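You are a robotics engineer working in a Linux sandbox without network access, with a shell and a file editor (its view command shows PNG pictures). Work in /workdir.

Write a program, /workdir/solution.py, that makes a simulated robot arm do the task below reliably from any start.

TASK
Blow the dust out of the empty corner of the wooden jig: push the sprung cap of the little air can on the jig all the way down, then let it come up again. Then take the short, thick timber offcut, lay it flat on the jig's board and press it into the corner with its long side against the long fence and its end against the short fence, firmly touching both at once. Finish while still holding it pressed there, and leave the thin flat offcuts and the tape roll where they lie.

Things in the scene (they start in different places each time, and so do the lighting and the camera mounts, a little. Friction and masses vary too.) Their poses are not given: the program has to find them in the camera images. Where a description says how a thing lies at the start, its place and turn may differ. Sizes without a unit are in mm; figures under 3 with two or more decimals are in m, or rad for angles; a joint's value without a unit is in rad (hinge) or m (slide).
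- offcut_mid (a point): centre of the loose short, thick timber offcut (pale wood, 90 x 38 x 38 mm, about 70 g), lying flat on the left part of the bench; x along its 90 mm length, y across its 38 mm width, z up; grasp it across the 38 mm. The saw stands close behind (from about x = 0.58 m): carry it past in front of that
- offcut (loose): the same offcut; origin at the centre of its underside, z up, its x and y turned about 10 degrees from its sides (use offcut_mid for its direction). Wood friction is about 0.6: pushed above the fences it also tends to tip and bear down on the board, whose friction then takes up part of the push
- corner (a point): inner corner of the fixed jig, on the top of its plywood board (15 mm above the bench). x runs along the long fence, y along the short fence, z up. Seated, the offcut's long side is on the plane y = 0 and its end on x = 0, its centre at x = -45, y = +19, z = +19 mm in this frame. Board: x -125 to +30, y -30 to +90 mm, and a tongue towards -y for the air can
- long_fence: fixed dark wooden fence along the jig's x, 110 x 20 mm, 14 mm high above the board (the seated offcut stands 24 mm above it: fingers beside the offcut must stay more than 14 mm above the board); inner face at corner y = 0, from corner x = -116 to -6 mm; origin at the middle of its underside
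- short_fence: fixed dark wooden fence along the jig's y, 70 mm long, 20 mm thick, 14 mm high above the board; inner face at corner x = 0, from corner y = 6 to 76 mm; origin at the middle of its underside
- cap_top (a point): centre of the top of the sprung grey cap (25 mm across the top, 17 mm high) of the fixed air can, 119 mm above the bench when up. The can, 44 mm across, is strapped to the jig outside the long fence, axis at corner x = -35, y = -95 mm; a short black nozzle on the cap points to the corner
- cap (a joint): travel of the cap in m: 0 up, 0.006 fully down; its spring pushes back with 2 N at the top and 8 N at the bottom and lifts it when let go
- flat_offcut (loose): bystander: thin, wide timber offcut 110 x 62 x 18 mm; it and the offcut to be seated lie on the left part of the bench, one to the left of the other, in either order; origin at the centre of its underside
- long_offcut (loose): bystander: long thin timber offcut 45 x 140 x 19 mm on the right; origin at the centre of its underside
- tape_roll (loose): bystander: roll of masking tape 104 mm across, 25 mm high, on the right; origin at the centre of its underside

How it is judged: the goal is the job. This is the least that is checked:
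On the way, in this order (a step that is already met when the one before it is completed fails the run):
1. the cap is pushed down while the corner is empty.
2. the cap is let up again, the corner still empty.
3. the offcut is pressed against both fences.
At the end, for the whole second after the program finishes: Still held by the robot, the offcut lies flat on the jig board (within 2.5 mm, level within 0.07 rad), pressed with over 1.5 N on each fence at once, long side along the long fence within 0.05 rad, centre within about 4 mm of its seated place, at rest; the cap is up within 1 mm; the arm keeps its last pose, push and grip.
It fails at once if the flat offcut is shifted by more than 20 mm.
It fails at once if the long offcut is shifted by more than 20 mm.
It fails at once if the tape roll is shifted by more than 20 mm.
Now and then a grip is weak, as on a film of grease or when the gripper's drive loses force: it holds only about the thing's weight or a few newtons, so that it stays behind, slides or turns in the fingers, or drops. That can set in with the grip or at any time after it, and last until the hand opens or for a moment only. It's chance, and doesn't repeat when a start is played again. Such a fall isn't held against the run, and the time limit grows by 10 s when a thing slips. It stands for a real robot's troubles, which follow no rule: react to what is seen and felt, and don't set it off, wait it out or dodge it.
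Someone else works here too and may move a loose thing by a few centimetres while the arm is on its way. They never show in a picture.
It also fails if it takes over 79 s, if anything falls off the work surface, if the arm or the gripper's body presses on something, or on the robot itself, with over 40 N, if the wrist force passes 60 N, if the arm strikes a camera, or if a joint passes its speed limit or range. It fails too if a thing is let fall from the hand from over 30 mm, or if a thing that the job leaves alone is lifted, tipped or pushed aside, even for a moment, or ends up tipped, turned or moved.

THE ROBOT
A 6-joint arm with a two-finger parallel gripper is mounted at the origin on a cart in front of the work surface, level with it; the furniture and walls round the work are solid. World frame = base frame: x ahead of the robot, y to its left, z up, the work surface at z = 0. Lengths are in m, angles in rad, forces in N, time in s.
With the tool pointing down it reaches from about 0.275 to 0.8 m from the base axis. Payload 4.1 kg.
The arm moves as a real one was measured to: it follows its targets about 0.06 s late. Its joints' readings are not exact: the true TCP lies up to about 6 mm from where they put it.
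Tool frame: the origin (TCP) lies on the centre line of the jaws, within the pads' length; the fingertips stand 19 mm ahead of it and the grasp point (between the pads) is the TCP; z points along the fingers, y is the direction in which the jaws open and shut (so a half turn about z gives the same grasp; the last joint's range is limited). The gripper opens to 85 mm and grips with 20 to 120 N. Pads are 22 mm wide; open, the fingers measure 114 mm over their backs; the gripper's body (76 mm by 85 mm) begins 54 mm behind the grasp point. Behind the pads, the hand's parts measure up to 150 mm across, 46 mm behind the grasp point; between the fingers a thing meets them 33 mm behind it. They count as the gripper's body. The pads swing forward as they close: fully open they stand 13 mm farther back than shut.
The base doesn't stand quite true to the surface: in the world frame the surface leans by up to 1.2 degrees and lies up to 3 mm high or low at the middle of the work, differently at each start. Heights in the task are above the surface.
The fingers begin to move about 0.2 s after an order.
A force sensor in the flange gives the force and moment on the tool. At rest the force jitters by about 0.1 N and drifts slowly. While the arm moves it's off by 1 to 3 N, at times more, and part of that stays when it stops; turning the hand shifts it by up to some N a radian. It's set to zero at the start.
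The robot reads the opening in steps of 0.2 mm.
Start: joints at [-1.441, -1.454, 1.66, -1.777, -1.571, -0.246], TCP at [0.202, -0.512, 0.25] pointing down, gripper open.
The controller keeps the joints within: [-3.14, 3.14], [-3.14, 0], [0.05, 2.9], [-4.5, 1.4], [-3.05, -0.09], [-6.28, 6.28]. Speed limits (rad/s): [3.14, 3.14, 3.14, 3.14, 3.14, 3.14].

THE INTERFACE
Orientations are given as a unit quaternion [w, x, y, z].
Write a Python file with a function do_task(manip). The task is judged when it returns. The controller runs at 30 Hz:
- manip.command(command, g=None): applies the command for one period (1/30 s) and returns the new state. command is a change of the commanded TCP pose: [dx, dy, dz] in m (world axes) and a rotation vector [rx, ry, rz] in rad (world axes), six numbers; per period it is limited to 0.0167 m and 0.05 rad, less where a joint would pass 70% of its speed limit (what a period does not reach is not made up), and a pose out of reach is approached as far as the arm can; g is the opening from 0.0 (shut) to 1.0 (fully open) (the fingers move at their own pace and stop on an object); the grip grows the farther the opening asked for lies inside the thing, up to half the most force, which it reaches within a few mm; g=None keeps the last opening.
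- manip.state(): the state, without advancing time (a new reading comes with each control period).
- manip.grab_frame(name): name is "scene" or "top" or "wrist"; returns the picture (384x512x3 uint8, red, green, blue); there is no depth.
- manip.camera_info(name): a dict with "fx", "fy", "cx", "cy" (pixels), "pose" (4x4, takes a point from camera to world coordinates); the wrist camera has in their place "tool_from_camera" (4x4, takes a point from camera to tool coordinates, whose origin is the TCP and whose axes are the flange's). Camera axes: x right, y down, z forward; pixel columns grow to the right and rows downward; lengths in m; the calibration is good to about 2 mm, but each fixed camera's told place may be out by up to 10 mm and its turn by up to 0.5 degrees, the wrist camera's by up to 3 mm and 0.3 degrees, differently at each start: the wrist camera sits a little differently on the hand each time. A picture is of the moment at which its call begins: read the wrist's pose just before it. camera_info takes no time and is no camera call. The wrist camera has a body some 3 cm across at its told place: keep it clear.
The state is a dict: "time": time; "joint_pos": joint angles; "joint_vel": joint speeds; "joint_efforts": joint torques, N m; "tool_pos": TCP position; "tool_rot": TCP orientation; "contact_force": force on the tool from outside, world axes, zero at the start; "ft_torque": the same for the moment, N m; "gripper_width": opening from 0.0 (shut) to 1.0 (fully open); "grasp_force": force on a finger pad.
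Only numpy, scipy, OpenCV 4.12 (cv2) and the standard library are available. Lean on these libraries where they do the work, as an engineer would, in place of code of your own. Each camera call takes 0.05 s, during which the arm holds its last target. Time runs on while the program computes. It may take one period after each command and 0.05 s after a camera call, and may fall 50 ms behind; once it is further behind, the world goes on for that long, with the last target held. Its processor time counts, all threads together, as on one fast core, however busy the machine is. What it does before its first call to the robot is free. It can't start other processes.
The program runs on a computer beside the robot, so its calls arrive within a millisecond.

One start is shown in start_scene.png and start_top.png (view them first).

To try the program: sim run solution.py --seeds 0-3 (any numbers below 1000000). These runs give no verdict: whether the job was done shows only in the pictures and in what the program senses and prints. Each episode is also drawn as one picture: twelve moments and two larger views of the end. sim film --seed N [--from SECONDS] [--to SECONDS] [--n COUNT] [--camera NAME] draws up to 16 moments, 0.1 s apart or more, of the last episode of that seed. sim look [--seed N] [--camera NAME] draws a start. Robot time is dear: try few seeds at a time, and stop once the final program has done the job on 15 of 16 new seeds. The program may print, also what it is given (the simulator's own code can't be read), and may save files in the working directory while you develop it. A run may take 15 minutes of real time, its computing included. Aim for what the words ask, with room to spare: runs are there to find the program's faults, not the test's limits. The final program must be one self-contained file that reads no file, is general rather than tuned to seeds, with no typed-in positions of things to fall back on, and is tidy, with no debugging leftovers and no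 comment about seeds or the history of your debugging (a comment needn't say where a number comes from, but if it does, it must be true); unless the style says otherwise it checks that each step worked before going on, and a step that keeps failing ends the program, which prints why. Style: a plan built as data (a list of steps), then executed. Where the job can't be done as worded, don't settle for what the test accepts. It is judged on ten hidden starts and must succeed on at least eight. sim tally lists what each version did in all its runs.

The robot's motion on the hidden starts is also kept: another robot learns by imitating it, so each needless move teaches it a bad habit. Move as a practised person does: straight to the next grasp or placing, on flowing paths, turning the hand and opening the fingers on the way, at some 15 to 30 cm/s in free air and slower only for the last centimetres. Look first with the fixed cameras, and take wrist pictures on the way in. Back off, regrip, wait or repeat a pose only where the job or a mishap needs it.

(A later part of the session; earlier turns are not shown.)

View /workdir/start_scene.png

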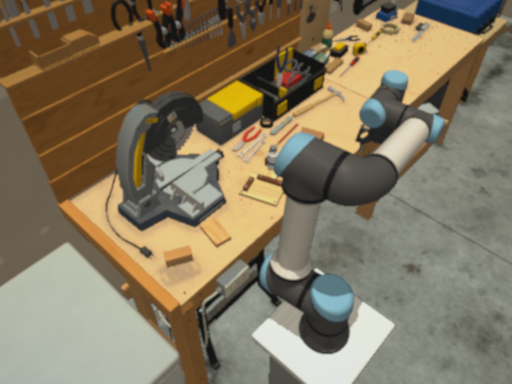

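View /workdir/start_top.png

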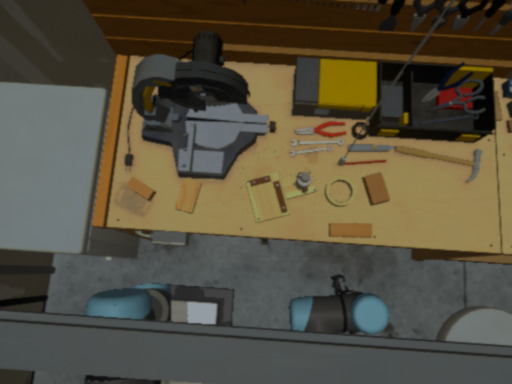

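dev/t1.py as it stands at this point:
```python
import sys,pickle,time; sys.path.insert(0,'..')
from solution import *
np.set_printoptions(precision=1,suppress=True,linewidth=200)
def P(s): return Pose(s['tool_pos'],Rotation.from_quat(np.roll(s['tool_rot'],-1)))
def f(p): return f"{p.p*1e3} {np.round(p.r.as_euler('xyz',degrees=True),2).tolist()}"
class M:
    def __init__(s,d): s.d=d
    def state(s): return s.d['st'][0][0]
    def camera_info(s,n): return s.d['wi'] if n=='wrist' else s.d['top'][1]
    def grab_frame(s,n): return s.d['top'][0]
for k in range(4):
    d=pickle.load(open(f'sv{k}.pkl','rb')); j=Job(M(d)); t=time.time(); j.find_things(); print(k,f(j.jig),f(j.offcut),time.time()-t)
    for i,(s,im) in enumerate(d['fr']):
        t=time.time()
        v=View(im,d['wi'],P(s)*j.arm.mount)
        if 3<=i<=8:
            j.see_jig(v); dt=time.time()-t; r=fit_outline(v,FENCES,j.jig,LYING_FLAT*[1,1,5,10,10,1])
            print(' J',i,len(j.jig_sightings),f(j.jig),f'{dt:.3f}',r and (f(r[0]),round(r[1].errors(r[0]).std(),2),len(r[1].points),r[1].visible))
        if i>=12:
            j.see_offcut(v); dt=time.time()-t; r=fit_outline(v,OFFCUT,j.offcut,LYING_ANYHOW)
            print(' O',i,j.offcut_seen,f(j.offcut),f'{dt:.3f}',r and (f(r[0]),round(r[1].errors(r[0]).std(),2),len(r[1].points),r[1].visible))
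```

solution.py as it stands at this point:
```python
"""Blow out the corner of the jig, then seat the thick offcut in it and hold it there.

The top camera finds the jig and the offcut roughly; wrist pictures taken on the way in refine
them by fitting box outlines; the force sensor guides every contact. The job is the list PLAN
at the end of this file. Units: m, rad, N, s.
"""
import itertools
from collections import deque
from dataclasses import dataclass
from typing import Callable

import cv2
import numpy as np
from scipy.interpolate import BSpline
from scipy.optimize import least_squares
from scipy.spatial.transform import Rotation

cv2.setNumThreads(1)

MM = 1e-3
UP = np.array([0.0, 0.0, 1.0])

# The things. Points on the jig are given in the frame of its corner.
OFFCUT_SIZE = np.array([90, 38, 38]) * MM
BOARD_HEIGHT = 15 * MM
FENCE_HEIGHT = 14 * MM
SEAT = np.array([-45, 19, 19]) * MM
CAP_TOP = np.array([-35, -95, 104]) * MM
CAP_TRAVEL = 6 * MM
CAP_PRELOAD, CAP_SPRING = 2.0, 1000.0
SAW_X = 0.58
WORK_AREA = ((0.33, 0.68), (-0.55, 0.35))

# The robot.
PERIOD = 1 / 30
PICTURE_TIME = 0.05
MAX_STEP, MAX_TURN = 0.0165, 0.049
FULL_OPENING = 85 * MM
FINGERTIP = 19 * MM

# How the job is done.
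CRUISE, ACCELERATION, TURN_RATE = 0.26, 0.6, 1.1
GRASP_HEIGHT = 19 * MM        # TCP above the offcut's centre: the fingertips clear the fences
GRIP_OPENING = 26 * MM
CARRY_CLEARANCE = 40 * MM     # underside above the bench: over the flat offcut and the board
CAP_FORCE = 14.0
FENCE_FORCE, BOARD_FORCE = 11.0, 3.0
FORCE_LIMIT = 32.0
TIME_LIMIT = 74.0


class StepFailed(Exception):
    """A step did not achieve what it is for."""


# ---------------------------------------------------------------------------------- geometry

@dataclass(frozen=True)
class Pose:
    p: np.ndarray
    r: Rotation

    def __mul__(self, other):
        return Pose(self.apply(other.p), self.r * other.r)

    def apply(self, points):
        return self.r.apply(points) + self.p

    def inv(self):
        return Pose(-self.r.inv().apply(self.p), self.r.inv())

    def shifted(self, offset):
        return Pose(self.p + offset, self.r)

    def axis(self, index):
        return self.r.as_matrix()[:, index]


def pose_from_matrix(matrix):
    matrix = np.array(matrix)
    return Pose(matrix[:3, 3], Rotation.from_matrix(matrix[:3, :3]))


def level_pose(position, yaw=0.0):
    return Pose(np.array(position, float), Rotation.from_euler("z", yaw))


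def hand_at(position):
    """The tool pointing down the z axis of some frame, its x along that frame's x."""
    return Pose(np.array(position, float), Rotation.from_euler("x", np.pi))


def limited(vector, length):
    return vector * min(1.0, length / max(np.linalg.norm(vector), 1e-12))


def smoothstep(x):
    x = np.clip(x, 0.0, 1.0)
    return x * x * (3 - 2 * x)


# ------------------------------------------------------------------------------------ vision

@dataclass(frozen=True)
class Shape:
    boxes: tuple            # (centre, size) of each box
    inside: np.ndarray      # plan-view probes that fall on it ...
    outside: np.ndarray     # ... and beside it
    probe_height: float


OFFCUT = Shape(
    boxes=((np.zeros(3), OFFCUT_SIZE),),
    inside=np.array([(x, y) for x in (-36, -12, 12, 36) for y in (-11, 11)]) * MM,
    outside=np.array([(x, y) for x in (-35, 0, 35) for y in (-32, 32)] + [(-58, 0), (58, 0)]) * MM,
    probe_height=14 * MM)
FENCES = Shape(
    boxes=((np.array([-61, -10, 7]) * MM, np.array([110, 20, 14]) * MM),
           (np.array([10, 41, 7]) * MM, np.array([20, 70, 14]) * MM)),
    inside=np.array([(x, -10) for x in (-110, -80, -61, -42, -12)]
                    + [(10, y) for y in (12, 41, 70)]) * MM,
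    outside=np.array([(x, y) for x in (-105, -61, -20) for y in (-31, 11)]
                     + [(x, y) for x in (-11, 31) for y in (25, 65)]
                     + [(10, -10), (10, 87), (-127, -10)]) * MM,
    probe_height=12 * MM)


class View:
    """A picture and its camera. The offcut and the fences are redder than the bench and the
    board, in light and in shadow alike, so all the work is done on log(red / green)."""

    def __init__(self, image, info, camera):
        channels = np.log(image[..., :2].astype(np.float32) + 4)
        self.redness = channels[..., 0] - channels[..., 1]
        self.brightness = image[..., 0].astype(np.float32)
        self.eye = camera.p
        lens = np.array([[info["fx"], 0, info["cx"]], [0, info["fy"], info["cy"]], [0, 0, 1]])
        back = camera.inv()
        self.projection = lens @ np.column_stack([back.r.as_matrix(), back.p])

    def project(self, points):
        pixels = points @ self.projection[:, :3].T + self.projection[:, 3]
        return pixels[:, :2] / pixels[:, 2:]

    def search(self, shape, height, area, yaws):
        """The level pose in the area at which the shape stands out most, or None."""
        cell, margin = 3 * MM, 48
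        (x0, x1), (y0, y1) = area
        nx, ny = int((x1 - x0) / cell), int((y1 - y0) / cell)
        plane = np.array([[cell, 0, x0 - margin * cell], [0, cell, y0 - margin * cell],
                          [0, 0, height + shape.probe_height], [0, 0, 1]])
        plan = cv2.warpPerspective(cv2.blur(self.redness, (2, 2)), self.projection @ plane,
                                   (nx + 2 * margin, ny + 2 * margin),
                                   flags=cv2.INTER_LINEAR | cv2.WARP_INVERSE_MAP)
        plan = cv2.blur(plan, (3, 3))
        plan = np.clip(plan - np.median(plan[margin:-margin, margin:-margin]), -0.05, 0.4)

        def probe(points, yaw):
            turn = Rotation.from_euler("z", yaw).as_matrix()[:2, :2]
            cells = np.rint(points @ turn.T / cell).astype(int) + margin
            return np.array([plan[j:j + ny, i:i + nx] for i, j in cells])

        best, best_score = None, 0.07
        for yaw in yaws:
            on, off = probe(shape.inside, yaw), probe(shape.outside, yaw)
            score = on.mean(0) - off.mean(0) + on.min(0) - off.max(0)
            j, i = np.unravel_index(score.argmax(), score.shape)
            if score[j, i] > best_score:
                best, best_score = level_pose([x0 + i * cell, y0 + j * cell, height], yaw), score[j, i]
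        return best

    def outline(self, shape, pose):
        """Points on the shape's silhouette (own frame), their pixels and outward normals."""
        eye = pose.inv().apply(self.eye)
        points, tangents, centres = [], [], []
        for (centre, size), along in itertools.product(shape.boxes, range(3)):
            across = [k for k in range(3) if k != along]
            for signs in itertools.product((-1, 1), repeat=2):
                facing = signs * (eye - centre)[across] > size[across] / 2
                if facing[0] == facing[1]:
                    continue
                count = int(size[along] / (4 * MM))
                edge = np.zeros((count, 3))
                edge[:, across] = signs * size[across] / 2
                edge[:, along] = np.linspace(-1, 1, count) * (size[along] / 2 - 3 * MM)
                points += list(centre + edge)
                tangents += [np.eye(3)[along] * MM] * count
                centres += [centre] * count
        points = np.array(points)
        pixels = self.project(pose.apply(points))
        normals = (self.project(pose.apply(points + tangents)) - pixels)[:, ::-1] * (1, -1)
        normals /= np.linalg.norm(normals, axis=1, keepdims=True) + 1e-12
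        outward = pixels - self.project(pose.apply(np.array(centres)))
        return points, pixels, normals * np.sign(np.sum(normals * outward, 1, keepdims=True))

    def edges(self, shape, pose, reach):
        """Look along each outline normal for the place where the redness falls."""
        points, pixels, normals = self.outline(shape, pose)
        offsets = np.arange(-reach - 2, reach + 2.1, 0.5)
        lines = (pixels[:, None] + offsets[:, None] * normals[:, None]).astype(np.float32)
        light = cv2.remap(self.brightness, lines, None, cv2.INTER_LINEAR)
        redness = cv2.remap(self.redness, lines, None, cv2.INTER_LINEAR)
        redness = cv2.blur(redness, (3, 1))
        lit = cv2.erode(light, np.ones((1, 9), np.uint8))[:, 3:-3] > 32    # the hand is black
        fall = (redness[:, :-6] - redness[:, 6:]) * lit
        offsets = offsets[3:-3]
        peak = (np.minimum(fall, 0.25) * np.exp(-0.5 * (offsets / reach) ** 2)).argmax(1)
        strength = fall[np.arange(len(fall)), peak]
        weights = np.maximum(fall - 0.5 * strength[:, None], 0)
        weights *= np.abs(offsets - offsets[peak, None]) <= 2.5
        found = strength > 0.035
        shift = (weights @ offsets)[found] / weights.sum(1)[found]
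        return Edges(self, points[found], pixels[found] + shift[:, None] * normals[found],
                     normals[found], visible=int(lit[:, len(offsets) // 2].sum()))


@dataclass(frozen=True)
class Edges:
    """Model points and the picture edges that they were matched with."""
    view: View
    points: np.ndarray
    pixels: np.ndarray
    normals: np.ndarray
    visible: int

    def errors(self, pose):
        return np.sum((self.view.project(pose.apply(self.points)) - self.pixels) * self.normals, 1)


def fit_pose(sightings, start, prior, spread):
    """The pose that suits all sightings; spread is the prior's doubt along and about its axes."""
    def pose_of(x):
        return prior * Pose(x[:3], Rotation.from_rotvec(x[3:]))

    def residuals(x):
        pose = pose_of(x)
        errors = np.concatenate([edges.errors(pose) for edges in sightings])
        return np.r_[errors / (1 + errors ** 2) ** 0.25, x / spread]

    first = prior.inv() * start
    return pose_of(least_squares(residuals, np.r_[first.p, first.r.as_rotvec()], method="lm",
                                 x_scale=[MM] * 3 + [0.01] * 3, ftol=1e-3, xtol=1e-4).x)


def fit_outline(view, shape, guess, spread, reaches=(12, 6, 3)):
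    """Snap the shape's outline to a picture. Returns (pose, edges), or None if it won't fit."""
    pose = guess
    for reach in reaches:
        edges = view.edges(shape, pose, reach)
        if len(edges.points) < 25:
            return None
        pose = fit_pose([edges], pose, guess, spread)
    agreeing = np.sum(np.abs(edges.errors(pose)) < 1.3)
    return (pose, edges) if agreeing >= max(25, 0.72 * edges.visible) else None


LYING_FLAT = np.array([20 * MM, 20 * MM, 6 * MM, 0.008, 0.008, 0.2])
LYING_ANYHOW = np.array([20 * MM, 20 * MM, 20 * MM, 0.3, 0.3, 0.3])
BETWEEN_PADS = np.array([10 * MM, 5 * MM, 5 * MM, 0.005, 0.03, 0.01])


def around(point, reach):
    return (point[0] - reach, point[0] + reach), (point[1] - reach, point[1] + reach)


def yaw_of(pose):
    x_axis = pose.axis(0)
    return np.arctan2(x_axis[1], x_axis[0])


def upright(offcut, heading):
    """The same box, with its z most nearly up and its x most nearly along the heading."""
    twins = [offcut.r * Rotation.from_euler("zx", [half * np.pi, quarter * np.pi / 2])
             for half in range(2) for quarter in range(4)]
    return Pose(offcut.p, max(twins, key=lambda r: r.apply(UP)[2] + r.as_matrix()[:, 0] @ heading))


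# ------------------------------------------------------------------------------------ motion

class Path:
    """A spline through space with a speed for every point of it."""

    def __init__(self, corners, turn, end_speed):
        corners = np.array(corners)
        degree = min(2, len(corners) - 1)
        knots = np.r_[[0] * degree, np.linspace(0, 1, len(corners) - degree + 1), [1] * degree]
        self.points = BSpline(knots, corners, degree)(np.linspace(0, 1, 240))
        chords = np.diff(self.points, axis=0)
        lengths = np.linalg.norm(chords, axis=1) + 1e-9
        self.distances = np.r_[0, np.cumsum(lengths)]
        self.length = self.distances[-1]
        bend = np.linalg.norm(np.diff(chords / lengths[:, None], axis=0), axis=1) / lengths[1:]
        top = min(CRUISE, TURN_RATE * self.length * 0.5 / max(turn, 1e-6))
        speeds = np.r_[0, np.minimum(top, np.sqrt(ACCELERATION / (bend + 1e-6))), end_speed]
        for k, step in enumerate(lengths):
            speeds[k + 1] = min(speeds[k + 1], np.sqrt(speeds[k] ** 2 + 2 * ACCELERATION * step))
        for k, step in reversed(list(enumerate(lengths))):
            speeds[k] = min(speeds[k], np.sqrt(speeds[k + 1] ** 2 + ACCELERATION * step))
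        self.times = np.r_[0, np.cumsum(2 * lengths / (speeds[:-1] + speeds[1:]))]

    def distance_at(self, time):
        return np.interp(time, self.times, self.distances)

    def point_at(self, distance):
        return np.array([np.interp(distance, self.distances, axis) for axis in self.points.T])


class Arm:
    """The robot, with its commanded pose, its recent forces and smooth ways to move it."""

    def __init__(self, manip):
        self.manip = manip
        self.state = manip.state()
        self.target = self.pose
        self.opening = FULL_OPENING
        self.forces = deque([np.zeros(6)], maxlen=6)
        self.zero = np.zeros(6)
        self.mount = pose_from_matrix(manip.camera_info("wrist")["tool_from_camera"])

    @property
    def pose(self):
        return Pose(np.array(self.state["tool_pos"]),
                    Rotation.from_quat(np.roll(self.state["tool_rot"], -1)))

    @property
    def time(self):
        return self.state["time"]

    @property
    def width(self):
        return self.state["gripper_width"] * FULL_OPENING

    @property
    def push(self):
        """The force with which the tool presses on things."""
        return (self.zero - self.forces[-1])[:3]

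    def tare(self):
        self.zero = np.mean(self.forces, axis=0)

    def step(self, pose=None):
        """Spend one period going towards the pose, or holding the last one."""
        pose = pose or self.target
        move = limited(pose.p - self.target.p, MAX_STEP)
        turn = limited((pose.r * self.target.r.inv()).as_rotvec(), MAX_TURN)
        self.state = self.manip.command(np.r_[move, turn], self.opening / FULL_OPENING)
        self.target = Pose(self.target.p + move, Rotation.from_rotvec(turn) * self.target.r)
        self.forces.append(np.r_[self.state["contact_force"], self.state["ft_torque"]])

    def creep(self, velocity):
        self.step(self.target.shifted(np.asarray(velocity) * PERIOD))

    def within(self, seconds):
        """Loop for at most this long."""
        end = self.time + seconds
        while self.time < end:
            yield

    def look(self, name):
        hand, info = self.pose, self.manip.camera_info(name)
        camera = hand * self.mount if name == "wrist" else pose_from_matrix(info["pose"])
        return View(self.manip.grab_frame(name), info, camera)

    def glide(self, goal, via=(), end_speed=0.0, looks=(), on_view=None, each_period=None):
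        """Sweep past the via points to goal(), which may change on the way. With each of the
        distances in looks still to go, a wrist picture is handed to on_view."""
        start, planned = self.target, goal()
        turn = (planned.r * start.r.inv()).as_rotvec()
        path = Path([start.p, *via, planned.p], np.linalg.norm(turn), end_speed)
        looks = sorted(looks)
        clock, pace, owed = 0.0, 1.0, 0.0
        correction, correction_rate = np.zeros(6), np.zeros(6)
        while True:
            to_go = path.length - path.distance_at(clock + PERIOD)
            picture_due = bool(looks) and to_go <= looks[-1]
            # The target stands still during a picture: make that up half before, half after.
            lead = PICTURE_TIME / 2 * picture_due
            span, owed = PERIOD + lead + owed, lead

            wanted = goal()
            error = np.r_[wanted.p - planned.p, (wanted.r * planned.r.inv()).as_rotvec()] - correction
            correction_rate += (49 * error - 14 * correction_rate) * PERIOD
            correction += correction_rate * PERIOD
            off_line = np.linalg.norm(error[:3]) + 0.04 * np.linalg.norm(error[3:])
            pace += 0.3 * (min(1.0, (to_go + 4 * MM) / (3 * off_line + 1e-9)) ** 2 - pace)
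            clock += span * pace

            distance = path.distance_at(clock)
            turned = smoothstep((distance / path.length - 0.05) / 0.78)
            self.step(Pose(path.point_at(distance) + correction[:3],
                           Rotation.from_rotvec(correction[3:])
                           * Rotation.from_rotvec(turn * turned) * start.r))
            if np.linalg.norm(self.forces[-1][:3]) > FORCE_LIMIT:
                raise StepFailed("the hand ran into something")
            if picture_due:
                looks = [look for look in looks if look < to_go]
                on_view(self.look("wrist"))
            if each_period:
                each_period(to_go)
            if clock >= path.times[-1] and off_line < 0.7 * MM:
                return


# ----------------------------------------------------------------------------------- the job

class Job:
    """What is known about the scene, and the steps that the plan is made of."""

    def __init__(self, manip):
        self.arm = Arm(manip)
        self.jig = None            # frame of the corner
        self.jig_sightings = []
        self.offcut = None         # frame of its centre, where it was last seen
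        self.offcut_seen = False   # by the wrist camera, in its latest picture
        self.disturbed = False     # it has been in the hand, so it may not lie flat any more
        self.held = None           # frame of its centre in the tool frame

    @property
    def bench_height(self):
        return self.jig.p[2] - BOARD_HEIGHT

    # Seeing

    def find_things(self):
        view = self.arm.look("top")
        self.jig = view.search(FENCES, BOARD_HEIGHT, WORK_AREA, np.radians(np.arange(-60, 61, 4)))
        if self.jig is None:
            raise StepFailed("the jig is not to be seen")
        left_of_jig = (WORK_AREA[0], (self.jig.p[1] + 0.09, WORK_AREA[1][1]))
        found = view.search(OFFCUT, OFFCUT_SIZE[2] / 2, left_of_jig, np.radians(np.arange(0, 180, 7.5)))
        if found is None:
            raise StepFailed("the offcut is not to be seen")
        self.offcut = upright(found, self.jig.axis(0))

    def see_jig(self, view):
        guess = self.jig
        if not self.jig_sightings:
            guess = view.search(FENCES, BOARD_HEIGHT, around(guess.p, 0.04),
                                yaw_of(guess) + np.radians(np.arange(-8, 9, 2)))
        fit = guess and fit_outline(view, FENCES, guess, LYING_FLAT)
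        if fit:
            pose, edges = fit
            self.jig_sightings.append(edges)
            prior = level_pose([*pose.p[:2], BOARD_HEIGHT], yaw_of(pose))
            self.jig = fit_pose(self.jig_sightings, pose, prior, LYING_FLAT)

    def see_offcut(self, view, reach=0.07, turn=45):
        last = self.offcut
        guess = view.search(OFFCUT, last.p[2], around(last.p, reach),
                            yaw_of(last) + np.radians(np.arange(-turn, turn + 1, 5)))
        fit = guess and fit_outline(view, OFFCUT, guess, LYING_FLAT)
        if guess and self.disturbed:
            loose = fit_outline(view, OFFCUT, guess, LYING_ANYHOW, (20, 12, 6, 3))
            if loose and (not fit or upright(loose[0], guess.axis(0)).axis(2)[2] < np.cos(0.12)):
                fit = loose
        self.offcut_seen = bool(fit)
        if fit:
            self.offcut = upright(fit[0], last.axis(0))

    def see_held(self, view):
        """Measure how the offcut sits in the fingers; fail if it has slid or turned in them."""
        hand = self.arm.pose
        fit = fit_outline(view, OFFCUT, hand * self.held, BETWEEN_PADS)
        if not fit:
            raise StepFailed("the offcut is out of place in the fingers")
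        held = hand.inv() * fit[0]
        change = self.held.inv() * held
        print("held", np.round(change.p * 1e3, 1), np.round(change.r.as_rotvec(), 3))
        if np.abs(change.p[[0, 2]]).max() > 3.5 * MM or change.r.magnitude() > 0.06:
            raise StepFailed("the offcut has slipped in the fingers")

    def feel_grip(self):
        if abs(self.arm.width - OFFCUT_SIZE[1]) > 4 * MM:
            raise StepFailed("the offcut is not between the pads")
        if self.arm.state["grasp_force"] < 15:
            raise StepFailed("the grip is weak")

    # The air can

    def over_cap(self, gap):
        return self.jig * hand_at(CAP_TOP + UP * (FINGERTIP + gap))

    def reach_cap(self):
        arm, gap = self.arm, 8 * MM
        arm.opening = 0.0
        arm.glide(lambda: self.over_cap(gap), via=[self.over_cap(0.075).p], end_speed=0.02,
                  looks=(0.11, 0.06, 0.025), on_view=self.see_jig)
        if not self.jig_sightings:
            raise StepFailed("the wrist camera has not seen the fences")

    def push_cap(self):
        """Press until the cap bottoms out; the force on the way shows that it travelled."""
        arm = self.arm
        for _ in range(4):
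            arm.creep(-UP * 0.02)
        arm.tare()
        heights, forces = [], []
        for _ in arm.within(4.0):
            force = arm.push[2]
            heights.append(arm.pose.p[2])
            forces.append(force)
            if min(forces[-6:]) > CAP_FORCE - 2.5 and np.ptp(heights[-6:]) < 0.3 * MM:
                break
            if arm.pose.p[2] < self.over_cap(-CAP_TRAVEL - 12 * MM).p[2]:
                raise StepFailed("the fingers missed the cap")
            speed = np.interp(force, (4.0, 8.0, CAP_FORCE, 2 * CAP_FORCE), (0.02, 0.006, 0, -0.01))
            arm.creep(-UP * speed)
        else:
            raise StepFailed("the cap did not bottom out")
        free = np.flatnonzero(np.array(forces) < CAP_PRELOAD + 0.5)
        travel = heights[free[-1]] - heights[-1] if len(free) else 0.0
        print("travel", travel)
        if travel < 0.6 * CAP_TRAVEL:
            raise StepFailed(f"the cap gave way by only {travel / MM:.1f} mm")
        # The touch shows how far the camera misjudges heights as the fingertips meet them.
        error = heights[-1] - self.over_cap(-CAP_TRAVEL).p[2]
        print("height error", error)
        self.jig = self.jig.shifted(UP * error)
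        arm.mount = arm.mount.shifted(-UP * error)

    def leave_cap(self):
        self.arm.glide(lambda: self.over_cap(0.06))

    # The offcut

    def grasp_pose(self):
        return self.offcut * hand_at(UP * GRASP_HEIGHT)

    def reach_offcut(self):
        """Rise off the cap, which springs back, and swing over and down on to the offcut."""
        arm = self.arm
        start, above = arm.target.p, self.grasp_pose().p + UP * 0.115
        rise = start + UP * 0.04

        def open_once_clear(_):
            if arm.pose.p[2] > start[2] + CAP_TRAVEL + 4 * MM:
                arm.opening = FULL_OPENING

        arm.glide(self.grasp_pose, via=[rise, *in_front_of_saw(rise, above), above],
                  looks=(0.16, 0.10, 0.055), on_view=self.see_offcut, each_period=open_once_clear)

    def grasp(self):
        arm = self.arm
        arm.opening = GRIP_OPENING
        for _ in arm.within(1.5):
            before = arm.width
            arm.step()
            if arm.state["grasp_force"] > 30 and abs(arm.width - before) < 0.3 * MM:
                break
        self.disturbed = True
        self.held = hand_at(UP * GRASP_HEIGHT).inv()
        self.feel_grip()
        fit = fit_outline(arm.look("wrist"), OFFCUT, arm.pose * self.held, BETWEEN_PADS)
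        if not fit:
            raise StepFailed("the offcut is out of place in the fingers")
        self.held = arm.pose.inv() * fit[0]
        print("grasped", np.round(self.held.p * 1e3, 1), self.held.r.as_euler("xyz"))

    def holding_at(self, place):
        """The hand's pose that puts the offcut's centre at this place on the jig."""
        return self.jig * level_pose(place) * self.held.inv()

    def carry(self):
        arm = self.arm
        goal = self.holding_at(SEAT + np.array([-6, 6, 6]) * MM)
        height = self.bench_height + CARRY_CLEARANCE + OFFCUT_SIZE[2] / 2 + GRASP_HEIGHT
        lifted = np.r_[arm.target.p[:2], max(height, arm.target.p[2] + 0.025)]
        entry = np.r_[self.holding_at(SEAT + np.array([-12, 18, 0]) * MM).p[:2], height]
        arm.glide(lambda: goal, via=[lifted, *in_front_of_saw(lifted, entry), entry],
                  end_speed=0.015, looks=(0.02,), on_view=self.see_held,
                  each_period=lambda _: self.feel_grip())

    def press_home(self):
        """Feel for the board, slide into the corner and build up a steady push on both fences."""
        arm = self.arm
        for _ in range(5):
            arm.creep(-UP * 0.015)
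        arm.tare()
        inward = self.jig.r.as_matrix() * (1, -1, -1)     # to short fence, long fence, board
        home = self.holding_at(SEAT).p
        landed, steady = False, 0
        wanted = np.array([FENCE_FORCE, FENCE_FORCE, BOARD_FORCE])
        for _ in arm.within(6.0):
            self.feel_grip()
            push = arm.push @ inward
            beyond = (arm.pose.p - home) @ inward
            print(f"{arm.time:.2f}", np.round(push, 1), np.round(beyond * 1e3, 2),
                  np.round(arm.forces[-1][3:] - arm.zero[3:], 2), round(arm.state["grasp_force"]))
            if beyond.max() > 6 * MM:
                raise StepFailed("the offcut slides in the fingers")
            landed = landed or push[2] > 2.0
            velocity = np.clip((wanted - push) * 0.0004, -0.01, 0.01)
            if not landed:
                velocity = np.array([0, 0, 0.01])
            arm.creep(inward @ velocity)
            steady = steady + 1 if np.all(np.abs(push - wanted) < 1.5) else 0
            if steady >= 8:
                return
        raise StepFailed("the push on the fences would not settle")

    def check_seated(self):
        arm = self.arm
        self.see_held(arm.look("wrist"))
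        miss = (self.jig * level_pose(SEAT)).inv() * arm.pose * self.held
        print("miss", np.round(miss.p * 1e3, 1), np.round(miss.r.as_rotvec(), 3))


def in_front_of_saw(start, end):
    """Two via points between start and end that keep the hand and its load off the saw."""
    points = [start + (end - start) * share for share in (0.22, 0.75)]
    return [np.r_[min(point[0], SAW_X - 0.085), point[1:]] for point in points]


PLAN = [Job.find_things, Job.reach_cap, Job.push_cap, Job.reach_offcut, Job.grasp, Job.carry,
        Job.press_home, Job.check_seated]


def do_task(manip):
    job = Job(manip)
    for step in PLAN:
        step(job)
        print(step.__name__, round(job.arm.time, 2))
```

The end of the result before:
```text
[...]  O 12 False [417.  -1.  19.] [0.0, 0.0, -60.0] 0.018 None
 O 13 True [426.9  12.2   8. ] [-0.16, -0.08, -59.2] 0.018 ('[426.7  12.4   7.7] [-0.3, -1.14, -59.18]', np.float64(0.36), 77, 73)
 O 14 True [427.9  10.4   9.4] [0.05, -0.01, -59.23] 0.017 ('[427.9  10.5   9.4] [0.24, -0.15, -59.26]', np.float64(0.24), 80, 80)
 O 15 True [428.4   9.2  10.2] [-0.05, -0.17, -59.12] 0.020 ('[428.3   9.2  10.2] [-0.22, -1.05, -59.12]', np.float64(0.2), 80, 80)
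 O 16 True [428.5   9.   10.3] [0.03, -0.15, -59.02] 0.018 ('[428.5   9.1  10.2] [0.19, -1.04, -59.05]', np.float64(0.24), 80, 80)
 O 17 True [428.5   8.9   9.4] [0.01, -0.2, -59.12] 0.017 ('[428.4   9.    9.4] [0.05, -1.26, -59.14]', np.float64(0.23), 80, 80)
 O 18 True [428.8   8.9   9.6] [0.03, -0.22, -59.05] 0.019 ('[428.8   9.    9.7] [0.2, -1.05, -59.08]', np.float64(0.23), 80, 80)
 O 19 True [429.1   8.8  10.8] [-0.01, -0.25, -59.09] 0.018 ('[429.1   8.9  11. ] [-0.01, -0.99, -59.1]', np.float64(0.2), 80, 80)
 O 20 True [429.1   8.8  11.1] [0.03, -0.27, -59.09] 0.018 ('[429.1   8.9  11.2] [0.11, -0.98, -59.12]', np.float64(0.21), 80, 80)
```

```bash
cd /workdir/dev; cat > t2.py <<'E'
exec(open('t1.py').read().split('for k in range(4)')[0])
out=[]
for k in (2,3):
    d=pickle.load(open(f'sv{k}.pkl','rb')); j=Job(M(d)); j.find_things()
    s,im=d['fr'][6]; v=View(im,d['wi'],P(s)*j.arm.mount)
    g=v.search(FENCES,BOARD_HEIGHT,around(j.jig.p,.04),np.radians(np.arange(-10,10,2)))
    for r in (12,6,3,3):
        e=v.edges(FENCES,g,r); g=fit_pose([e],g,level_pose(g.p,yaw_of(g)),LYING_FLAT*[1,1,1,.1,.1,1])
    pts,px,n=v.outline(FENCES,g)
    x0,y0=(px.min(0)-12).astype(int); S=5
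    c=cv2.resize(im[y0:y0+180,x0:x0+165,::-1],None,fx=S,fy=S,interpolation=cv2.INTER_NEAREST)
    for p in px: cv2.circle(c,tuple(((p-(x0,y0)+.5)*S).astype(int)),2,(0,255,0),-1)
    for p in e.pixels: cv2.circle(c,tuple(((p-(x0,y0)+.5)*S).astype(int)),2,(255,0,0),-1)
    out.append(c); print(f(g))
cv2.imwrite('a.png',np.hstack(out))
E
python3 t2.py
```

View /workdir/dev/a.png

```text
[ 576.2 -311.7   10.6] [0.01, 0.0, -1.77]
[ 518. -344.   15.] [0.0, -0.0, -6.0]
```

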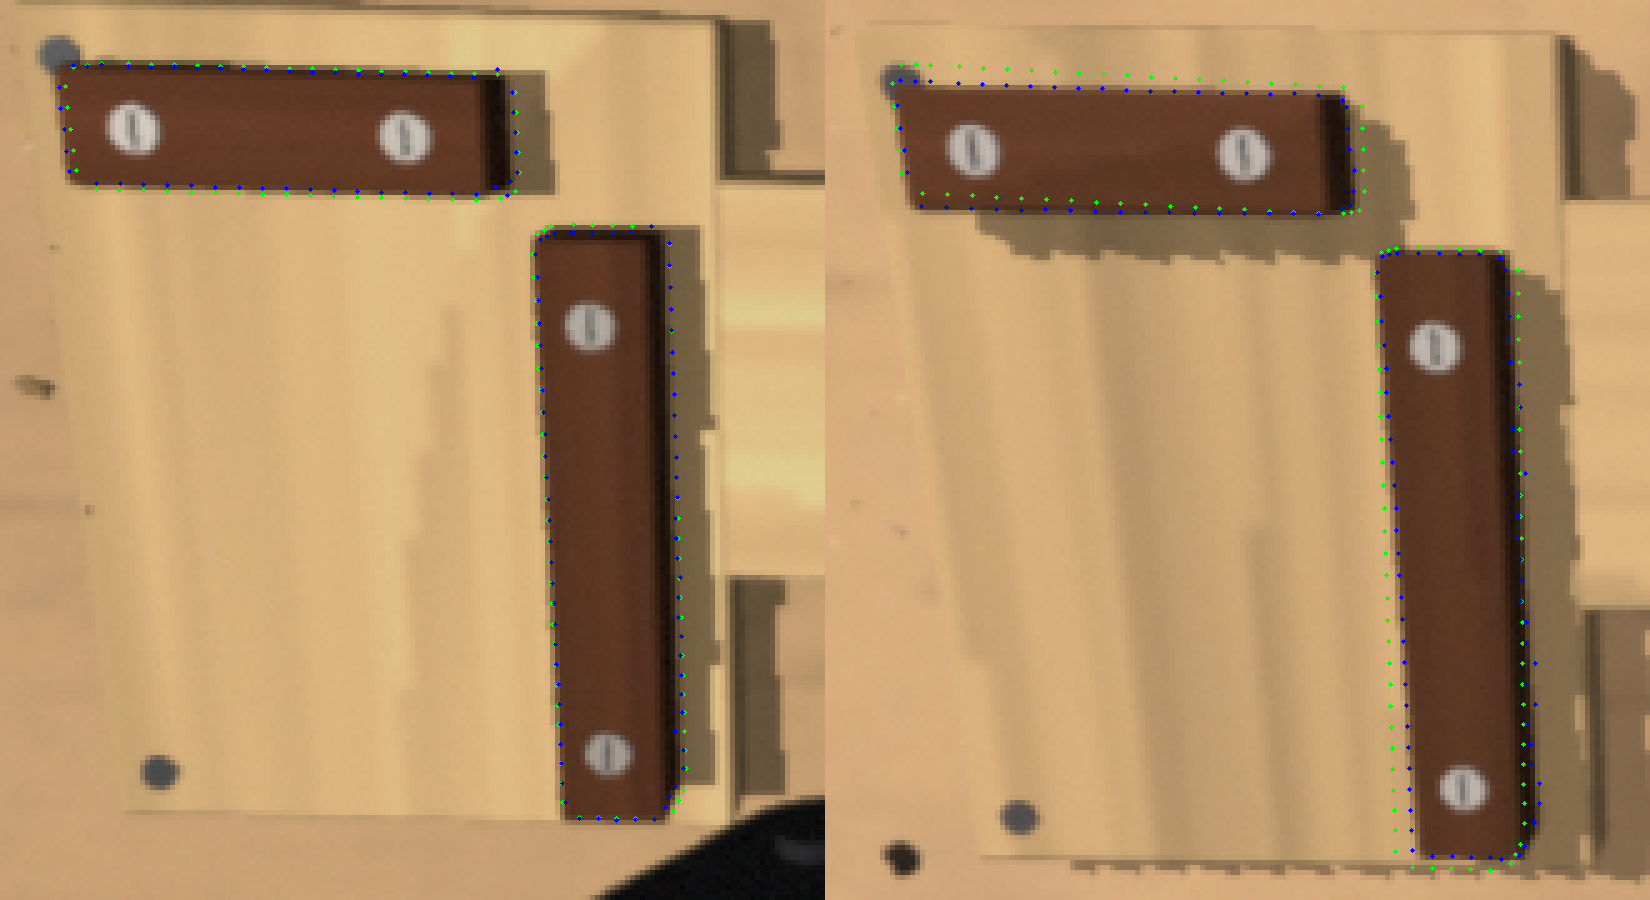

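```bash
cd /workdir; python3 - <<'E'
s=open('solution.py').read()
s=s.replace("lit = cv2.erode(light, np.ones((1, 9), np.uint8))[:, 3:-3] > 32    # the hand is black","lit = light[:, 6:] > 45       # an edge against the black hand is not the shape's own")
a=s.index("    def pose_of(x):"); b=s.index("def fit_outline")
s=s[:a]+'''    first = prior.inv() * start
    offset = np.r_[first.p, first.r.as_rotvec()]

    def pose_of(x):
        return prior * Pose((x + offset)[:3], Rotation.from_rotvec((x + offset)[3:]))

    def residuals(x):
        pose = pose_of(x)
        errors = np.concatenate([edges.errors(pose) for edges in sightings])
        return np.r_[errors / (1 + errors ** 2) ** 0.25, (x + offset) / spread]

    return pose_of(least_squares(residuals, np.zeros(6), method="lm",
                                 x_scale=[MM] * 3 + [0.01] * 3, ftol=1e-3).x)


'''+s[b:]
open('solution.py','w').write(s)
E
cd dev; python3 t1.py | grep -v "O 1[2-8]"; python3 t2.py
```

View /workdir/dev/a.png

```text
0 [ 513. -181.   15.] [0.0, 0.0, 4.0] [432.  35.  19.] [0.0, 0.0, -75.0] 0.05906081199645996
 J 3 0 [ 513. -181.   15.] [0.0, 0.0, 4.0] 0.023 ('[ 520.3 -166.9   10.1] [13.14, -1.35, 3.11]', np.float64(0.62), 92, 92)
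 J 4 0 [ 513. -181.   15.] [0.0, 0.0, 4.0] 0.020 ('[ 520.2 -165.6   -0.1] [8.64, 4.8, 5.36]', np.float64(0.75), 120, 118)
 J 5 0 [ 513. -181.   15.] [0.0, 0.0, 4.0] 0.018 ('[ 519.9 -169.2    5.1] [7.0, 3.57, 4.37]', np.float64(0.74), 120, 120)
 J 6 0 [ 513. -181.   15.] [0.0, 0.0, 4.0] 0.017 ('[ 519.9 -169.2    5.1] [6.95, 3.83, 4.48]', np.float64(0.77), 120, 120)
 J 7 1 [ 521.2 -169.     6.2] [0.93, -0.36, 4.51] 0.016 ('[ 520.6 -167.6    0.9] [7.14, 0.54, 4.14]', np.float64(0.78), 117, 119)
 J 8 2 [ 521.1 -170.7    9.1] [1.31, 0.17, 4.04] 0.022 ('[ 520.  -170.5    6.4] [6.4, 3.27, 4.07]', np.float64(0.58), 110, 112)
 O 19 True [434.2  42.4  20.7] [-0.01, 0.22, -71.33] 0.014 ('[434.3  42.3  20.6] [-0.02, 1.04, -71.38]', np.float64(0.39), 80, 80)
 O 20 True [434.3  42.4  20.7] [0.05, 0.2, -71.31] 0.013 ('[434.4  42.3  20.6] [0.16, 1.01, -71.37]', np.float64(0.37), 80, 80)
1 [ 567. -304.   15.] [0.0, 0.0, -4.0] [420. 134.  19.] [0.0, 0.0, -67.5] 0.043016672134399414
 J 3 1 [ 582.1 -293.4   10.7] [0.58, -0.84, -2.52] 0.016 ('[ 581.8 -291.9    9.3] [7.61, -0.32, -2.49]', np.float64(0.69), 101, 100)
 J 4 2 [ 581.5 -295.    11.5] [0.26, -0.54, -2.66] 0.017 ('[ 582.3 -291.     0.2] [5.14, -0.71, -2.61]', np.float64(0.86), 118, 119)
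 J 5 3 [ 581.3 -295.9   12.4] [0.12, -0.18, -2.59] 0.019 ('[ 579.7 -291.6   -1.2] [10.16, 8.72, -0.45]', np.float64(0.58), 120, 120)
 J 6 4 [ 581.3 -296.1   12.3] [0.22, 0.08, -2.53] 0.020 ('[ 579.8 -291.8   -0.7] [9.68, 8.55, -0.46]', np.float64(0.62), 120, 120)
 J 7 5 [ 581.3 -296.2   12.1] [0.44, 0.36, -2.48] 0.021 ('[ 580.  -292.5   -0.1] [9.48, 8.71, -0.42]', np.float64(0.45), 120, 120)
 J 8 6 [ 581.4 -296.8   12.6] [0.72, 0.58, -2.38] 0.023 ('[ 581.4 -295.9    6.6] [5.42, 5.39, -1.45]', np.float64(0.47), 120, 120)
 O 19 True [425.4 142.4  17.5] [-0.28, -0.1, -64.58] 0.015 ('[425.2 142.3  17.6] [-0.75, -0.42, -64.54]', np.float64(0.22), 80, 80)
 O 20 True [425.4 142.3  17.5] [-0.25, -0.12, -64.57] 0.015 ('[425.2 142.3  17.6] [-0.8, -0.44, -64.53]', np.float64(0.26), 80, 80)
2 [ 585. -316.   15.] [0.0, 0.0, 0.0] [570. 143.  19.] [0.0, 0.0, -67.5] 0.038504838943481445
 J 3 0 [ 585. -316.   15.] [0.0, 0.0, 0.0] 0.019 ('[ 578.  -303.1    4.5] [11.23, -1.15, -2.23]', np.float64(0.73), 108, 106)
 J 4 0 [ 585. -316.   15.] [0.0, 0.0, 0.0] 0.015 ('[ 576.7 -306.2    1.5] [5.56, -0.59, -2.17]', np.float64(1.05), 120, 120)
 J 5 0 [ 585. -316.   15.] [0.0, 0.0, 0.0] 0.015 ('[ 575.1 -307.6    1.2] [8.17, 6.03, -0.77]', np.float64(0.75), 120, 120)
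 J 6 0 [ 585. -316.   15.] [0.0, 0.0, 0.0] 0.016 ('[ 575.1 -307.7    1.2] [8.24, 6.0, -0.81]', np.float64(0.74), 120, 120)
 J 7 1 [ 575.8 -307.5    0.8] [0.82, -0.17, -1.47] 0.017 ('[ 575.6 -307.2   -0.1] [8.03, 3.27, -1.37]', np.float64(0.75), 115, 114)
 J 8 1 [ 575.8 -307.5    0.8] [0.82, -0.17, -1.47] 0.013 ('[ 575.7 -309.4    3.9] [7.97, 4.97, -1.58]', np.float64(0.67), 120, 120)
 O 19 True [575.7 139.9  22.8] [-0.09, 0.17, -67.45] 0.016 ('[575.6 139.8  22.7] [-0.43, 0.48, -67.45]', np.float64(0.28), 80, 80)
 O 20 True [575.6 140.   22.8] [-0.08, 0.12, -67.46] 0.016 ('[575.6 139.9  22.7] [-0.32, 0.28, -67.46]', np.float64(0.24), 80, 80)
3 [ 504. -349.   15.] [0.0, 0.0, -4.0] [417.  -1.  19.] [0.0, 0.0, -60.0] 0.03996706008911133
 J 3 0 [ 504. -349.   15.] [0.0, 0.0, -4.0] 0.018 None
 J 4 0 [ 504. -349.   15.] [0.0, 0.0, -4.0] 0.015 None
 J 5 1 [ 517.4 -340.3    7. ] [0.54, 0.12, -4.03] 0.016 ('[ 516.3 -336.3   -3.5] [9.0, 7.93, -2.02]', np.float64(0.62), 120, 120)
 J 6 2 [ 517.2 -340.2    6.4] [1.08, 0.31, -4.09] 0.012 ('[ 516.1 -336.8   -2.9] [8.68, 7.63, -2.18]', np.float64(0.64), 120, 120)
 J 7 3 [ 517.2 -339.8    5.6] [1.52, 0.54, -4.07] 0.016 ('[ 515.9 -335.2   -5.6] [10.85, 8.95, -2.03]', np.float64(0.54), 120, 120)
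 J 8 3 [ 517.2 -339.8    5.6] [1.52, 0.54, -4.07] 0.013 ('[ 516.2 -336.5   -3.5] [11.06, 8.0, -2.74]', np.float64(0.6), 120, 120)
 O 19 True [429.1   8.8  10.8] [-0.01, -0.25, -59.09] 0.015 ('[429.1   8.9  11. ] [-0.01, -0.99, -59.1]', np.float64(0.2), 80, 80)
 O 20 True [429.1   8.8  11.1] [0.03, -0.27, -59.09] 0.016 ('[429.1   8.9  11.2] [0.11, -0.98, -59.12]', np.float64(0.21), 80, 80)
[ 575.9 -310.1    9.3] [0.01, 0.0, -1.8]
[ 517.3 -340.4    7.3] [0.01, 0.0, -4.06]
```

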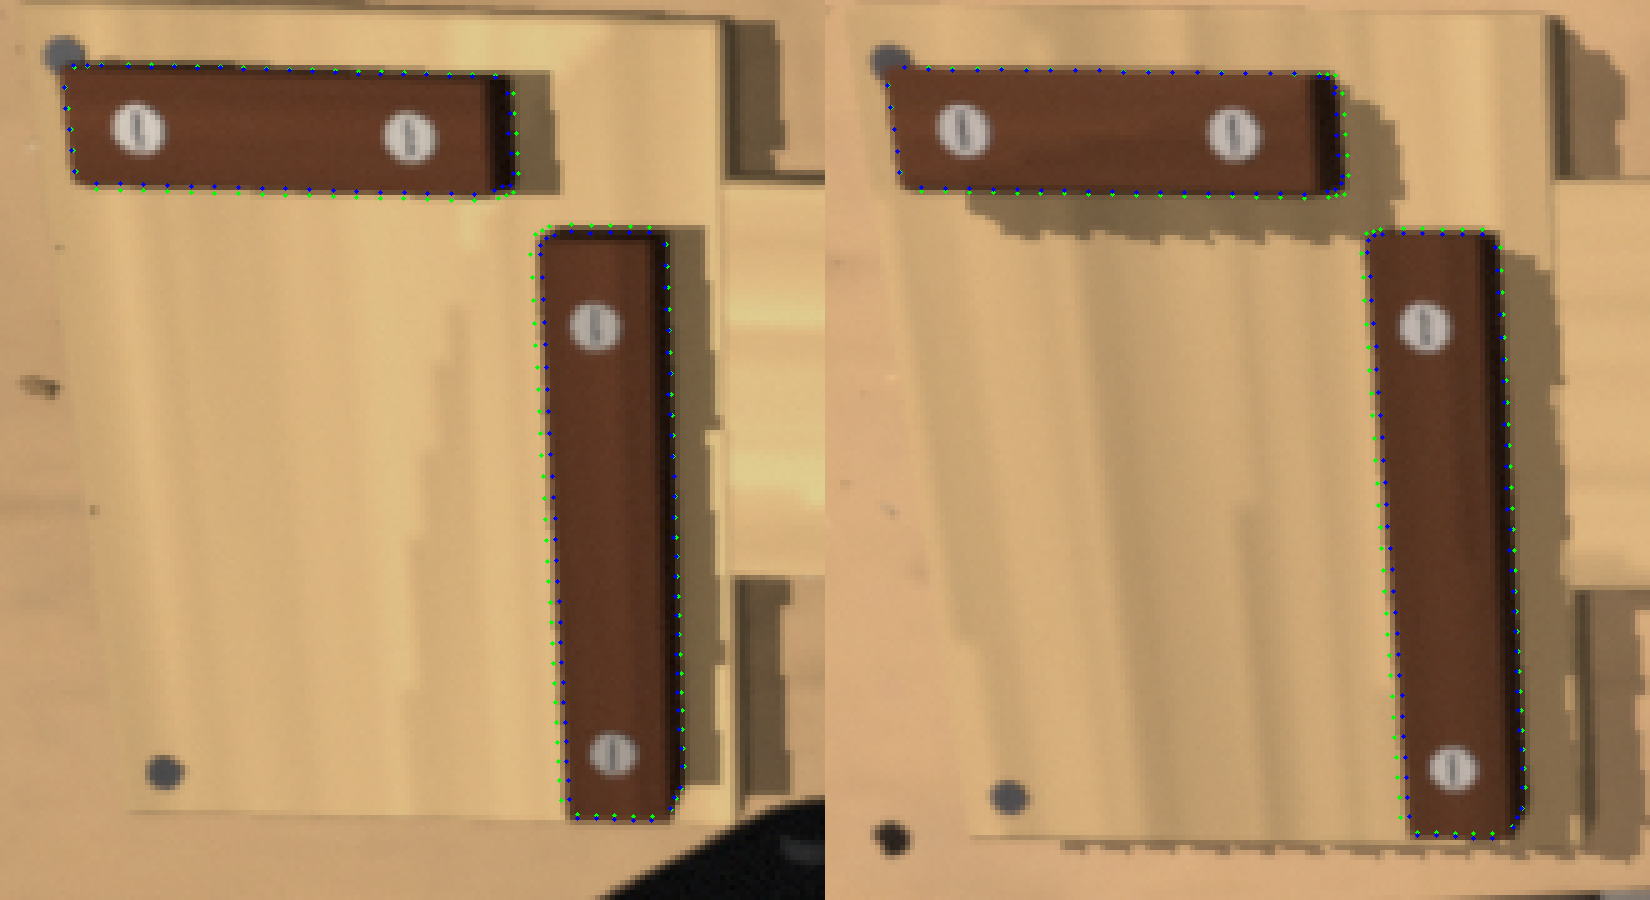

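```bash
cd /workdir; python3 - <<'E'
s=open('solution.py').read()
s=s.replace('''        weights = np.maximum(fall - 0.5 * strength[:, None], 0)
        weights *= np.abs(offsets - offsets[peak, None]) <= 2.5
        found = strength > 0.035
''','''        # In a blurred edge the brighter side rules the hue; the weight light^2 undoes that.
        weights = (redness[:, 2:-4] - redness[:, 4:-2]) * light[:, 3:-3] ** 2
        weights *= np.abs(offsets - offsets[peak, None]) <= 3
        weights = np.maximum(weights - 0.25 * weights.max(1, keepdims=True), 0)
        found = (strength > 0.035) & weights.any(1)
''').replace("self.brightness = image[..., 0]","self.brightness = image[..., 1]").replace("light[:, 6:] > 45 ","light[:, 6:] > 40 ")
open('solution.py','w').write(s)
E
cd dev; python3 t1.py | grep -v "O 1[2-8]"
```

```text
0 [ 513. -181.   15.] [0.0, 0.0, 4.0] [432.  35.  19.] [0.0, 0.0, -75.0] 0.056653738021850586
 J 3 1 [ 520.6 -171.4   13.2] [0.14, -0.14, 4.01] 0.021 ('[ 520.5 -171.1   13.1] [2.07, 0.15, 4.05]', np.float64(0.33), 94, 94)
 J 4 2 [ 520.9 -171.6   13.4] [0.64, -0.06, 4.0] 0.021 ('[ 521.  -171.1   11.7] [2.83, 1.49, 4.31]', np.float64(0.47), 119, 120)
 J 5 3 [ 521.1 -172.    13.9] [0.7, -0.14, 3.98] 0.019 ('[ 521.7 -172.9   15.8] [0.87, -1.08, 3.71]', np.float64(0.63), 120, 120)
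 J 6 4 [ 521.3 -172.2   14.3] [0.79, -0.27, 3.94] 0.022 ('[ 521.7 -172.8   15.7] [0.92, -1.06, 3.71]', np.float64(0.62), 120, 120)
 J 7 5 [ 521.4 -172.4   14.6] [0.78, -0.43, 3.89] 0.020 ('[ 521.8 -172.8   15.5] [0.5, -2.07, 3.59]', np.float64(0.59), 114, 114)
 J 8 6 [ 521.5 -172.6   15. ] [0.68, -0.48, 3.89] 0.018 ('[ 521.8 -173.    15.8] [0.18, -0.87, 3.97]', np.float64(0.59), 109, 112)
 O 19 True [434.5  41.9  21.6] [0.07, 0.15, -71.31] 0.016 ('[434.6  41.8  21.5] [0.3, 0.69, -71.35]', np.float64(0.54), 80, 80)
 O 20 True [434.6  41.8  21.7] [0.15, 0.14, -71.28] 0.016 ('[434.7  41.8  21.7] [0.67, 0.57, -71.33]', np.float64(0.63), 80, 80)
1 [ 567. -304.   15.] [0.0, 0.0, -4.0] [420. 134.  19.] [0.0, 0.0, -67.5] 0.041934967041015625
 J 3 1 [ 581.1 -296.1   14.2] [-0.21, 0.35, -2.16] 0.017 ('[ 581.1 -296.4   14.3] [-0.92, 0.66, -2.06]', np.float64(0.42), 103, 103)
 J 4 2 [ 581.2 -297.1   14.8] [-0.27, 0.87, -2.0] 0.017 ('[ 581.6 -297.1   13.7] [1.01, 2.76, -1.45]', np.float64(0.5), 120, 120)
 J 5 3 [ 581.4 -297.6   14.9] [-0.23, 1.04, -1.96] 0.019 ('[ 581.8 -299.1   17.4] [-0.61, -0.63, -2.49]', np.float64(0.53), 120, 120)
 J 6 4 [ 581.4 -297.8   14.9] [-0.12, 1.02, -1.98] 0.018 ('[ 581.8 -298.9   17.2] [-0.5, -0.54, -2.48]', np.float64(0.61), 120, 120)
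 J 7 5 [ 581.5 -297.9   15. ] [-0.05, 0.98, -2.02] 0.018 ('[ 581.9 -298.7   16.7] [-0.26, -0.44, -2.49]', np.float64(0.6), 120, 120)
 J 8 6 [ 581.6 -297.9   15.1] [0.01, 0.84, -2.1] 0.019 ('[ 582.2 -297.7   13.6] [1.45, 2.09, -2.07]', np.float64(0.5), 120, 120)
 O 19 True [425.6 142.   18.4] [-0.2, -0.18, -64.52] 0.018 ('[425.5 142.   18.4] [-0.49, -0.77, -64.5]', np.float64(0.26), 80, 80)
 O 20 True [425.5 142.   18.4] [-0.21, -0.19, -64.54] 0.020 ('[425.4 142.   18.4] [-0.64, -0.62, -64.5]', np.float64(0.25), 80, 80)
2 [ 585. -316.   15.] [0.0, 0.0, 0.0] [570. 143.  19.] [0.0, 0.0, -67.5] 0.04952549934387207
 J 3 1 [ 577.1 -308.7   12.4] [0.39, -0.37, -1.89] 0.021 ('[ 576.9 -307.6   11.6] [4.97, 0.8, -1.42]', np.float64(0.35), 109, 109)
 J 4 2 [ 577.  -310.2   13.1] [-0.09, -0.04, -1.87] 0.017 ('[ 576.8 -309.6    9.6] [2.78, 1.31, -1.58]', np.float64(0.31), 120, 120)
 J 5 3 [ 576.9 -311.1   13.6] [0.08, 0.1, -1.83] 0.023 ('[ 576.5 -311.2   11.4] [1.98, 0.81, -1.85]', np.float64(0.3), 120, 120)
 J 6 4 [ 576.8 -311.4   13.4] [0.32, 0.12, -1.84] 0.020 ('[ 576.5 -311.2   11.1] [2.23, 0.91, -1.87]', np.float64(0.29), 120, 120)
 J 7 5 [ 576.8 -311.3   13.1] [0.55, 0.22, -1.85] 0.019 ('[ 576.6 -310.3    9.6] [2.51, -0.09, -2.06]', np.float64(0.27), 113, 113)
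 J 8 6 [ 576.8 -311.1   12.6] [0.85, 0.27, -1.89] 0.020 ('[ 576.9 -310.7   10.8] [2.64, 1.41, -1.91]', np.float64(0.34), 119, 120)
 O 19 True [575.9 139.7  23.2] [-0.05, 0.03, -67.36] 0.018 ('[575.8 139.7  23.2] [-0.22, 0.08, -67.36]', np.float64(0.2), 80, 80)
 O 20 True [575.8 139.8  23.2] [-0.03, -0.07, -67.4] 0.016 ('[575.8 139.8  23.2] [-0.12, -0.18, -67.39]', np.float64(0.2), 80, 80)
3 [ 504. -349.   15.] [0.0, 0.0, -4.0] [417.  -1.  19.] [0.0, 0.0, -60.0] 0.05331277847290039
 J 3 1 [ 518.8 -336.6    8.2] [0.18, -0.35, -3.34] 0.024 ('[ 518.9 -336.     7.4] [0.63, -0.85, -3.41]', np.float64(0.57), 117, 114)
 J 4 2 [ 518.2 -339.1   10.2] [-0.37, -0.05, -3.44] 0.024 ('[ 518.3 -339.1    7.8] [0.89, 0.06, -3.47]', np.float64(0.34), 120, 120)
 J 5 3 [ 518.  -340.4   10.7] [-0.29, 0.05, -3.54] 0.020 ('[ 517.7 -340.8    8.4] [1.45, 1.13, -3.53]', np.float64(0.29), 120, 120)
 J 6 4 [ 517.9 -341.    10.9] [-0.23, 0.03, -3.63] 0.022 ('[ 517.5 -341.     8.7] [1.32, 1.07, -3.62]', np.float64(0.32), 120, 120)
 J 7 5 [ 517.9 -340.8   10.5] [-0.01, 0.08, -3.72] 0.018 ('[ 517.4 -339.3    5.8] [3.17, 2.54, -3.53]', np.float64(0.37), 120, 120)
 J 8 6 [ 517.9 -340.5    9.9] [0.37, 0.2, -3.78] 0.021 ('[ 517.3 -338.3    2.9] [6.29, 4.69, -3.5]', np.float64(0.42), 120, 120)
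 O 19 True [429.4   8.4  11.6] [-0.02, -0.27, -59.05] 0.016 ('[429.3   8.5  11.8] [0.01, -1.22, -59.08]', np.float64(0.18), 80, 80)
 O 20 True [429.3   8.4  11.9] [0.01, -0.31, -59.06] 0.017 ('[429.3   8.5  12. ] [0.02, -1.22, -59.06]', np.float64(0.2), 80, 80)
```

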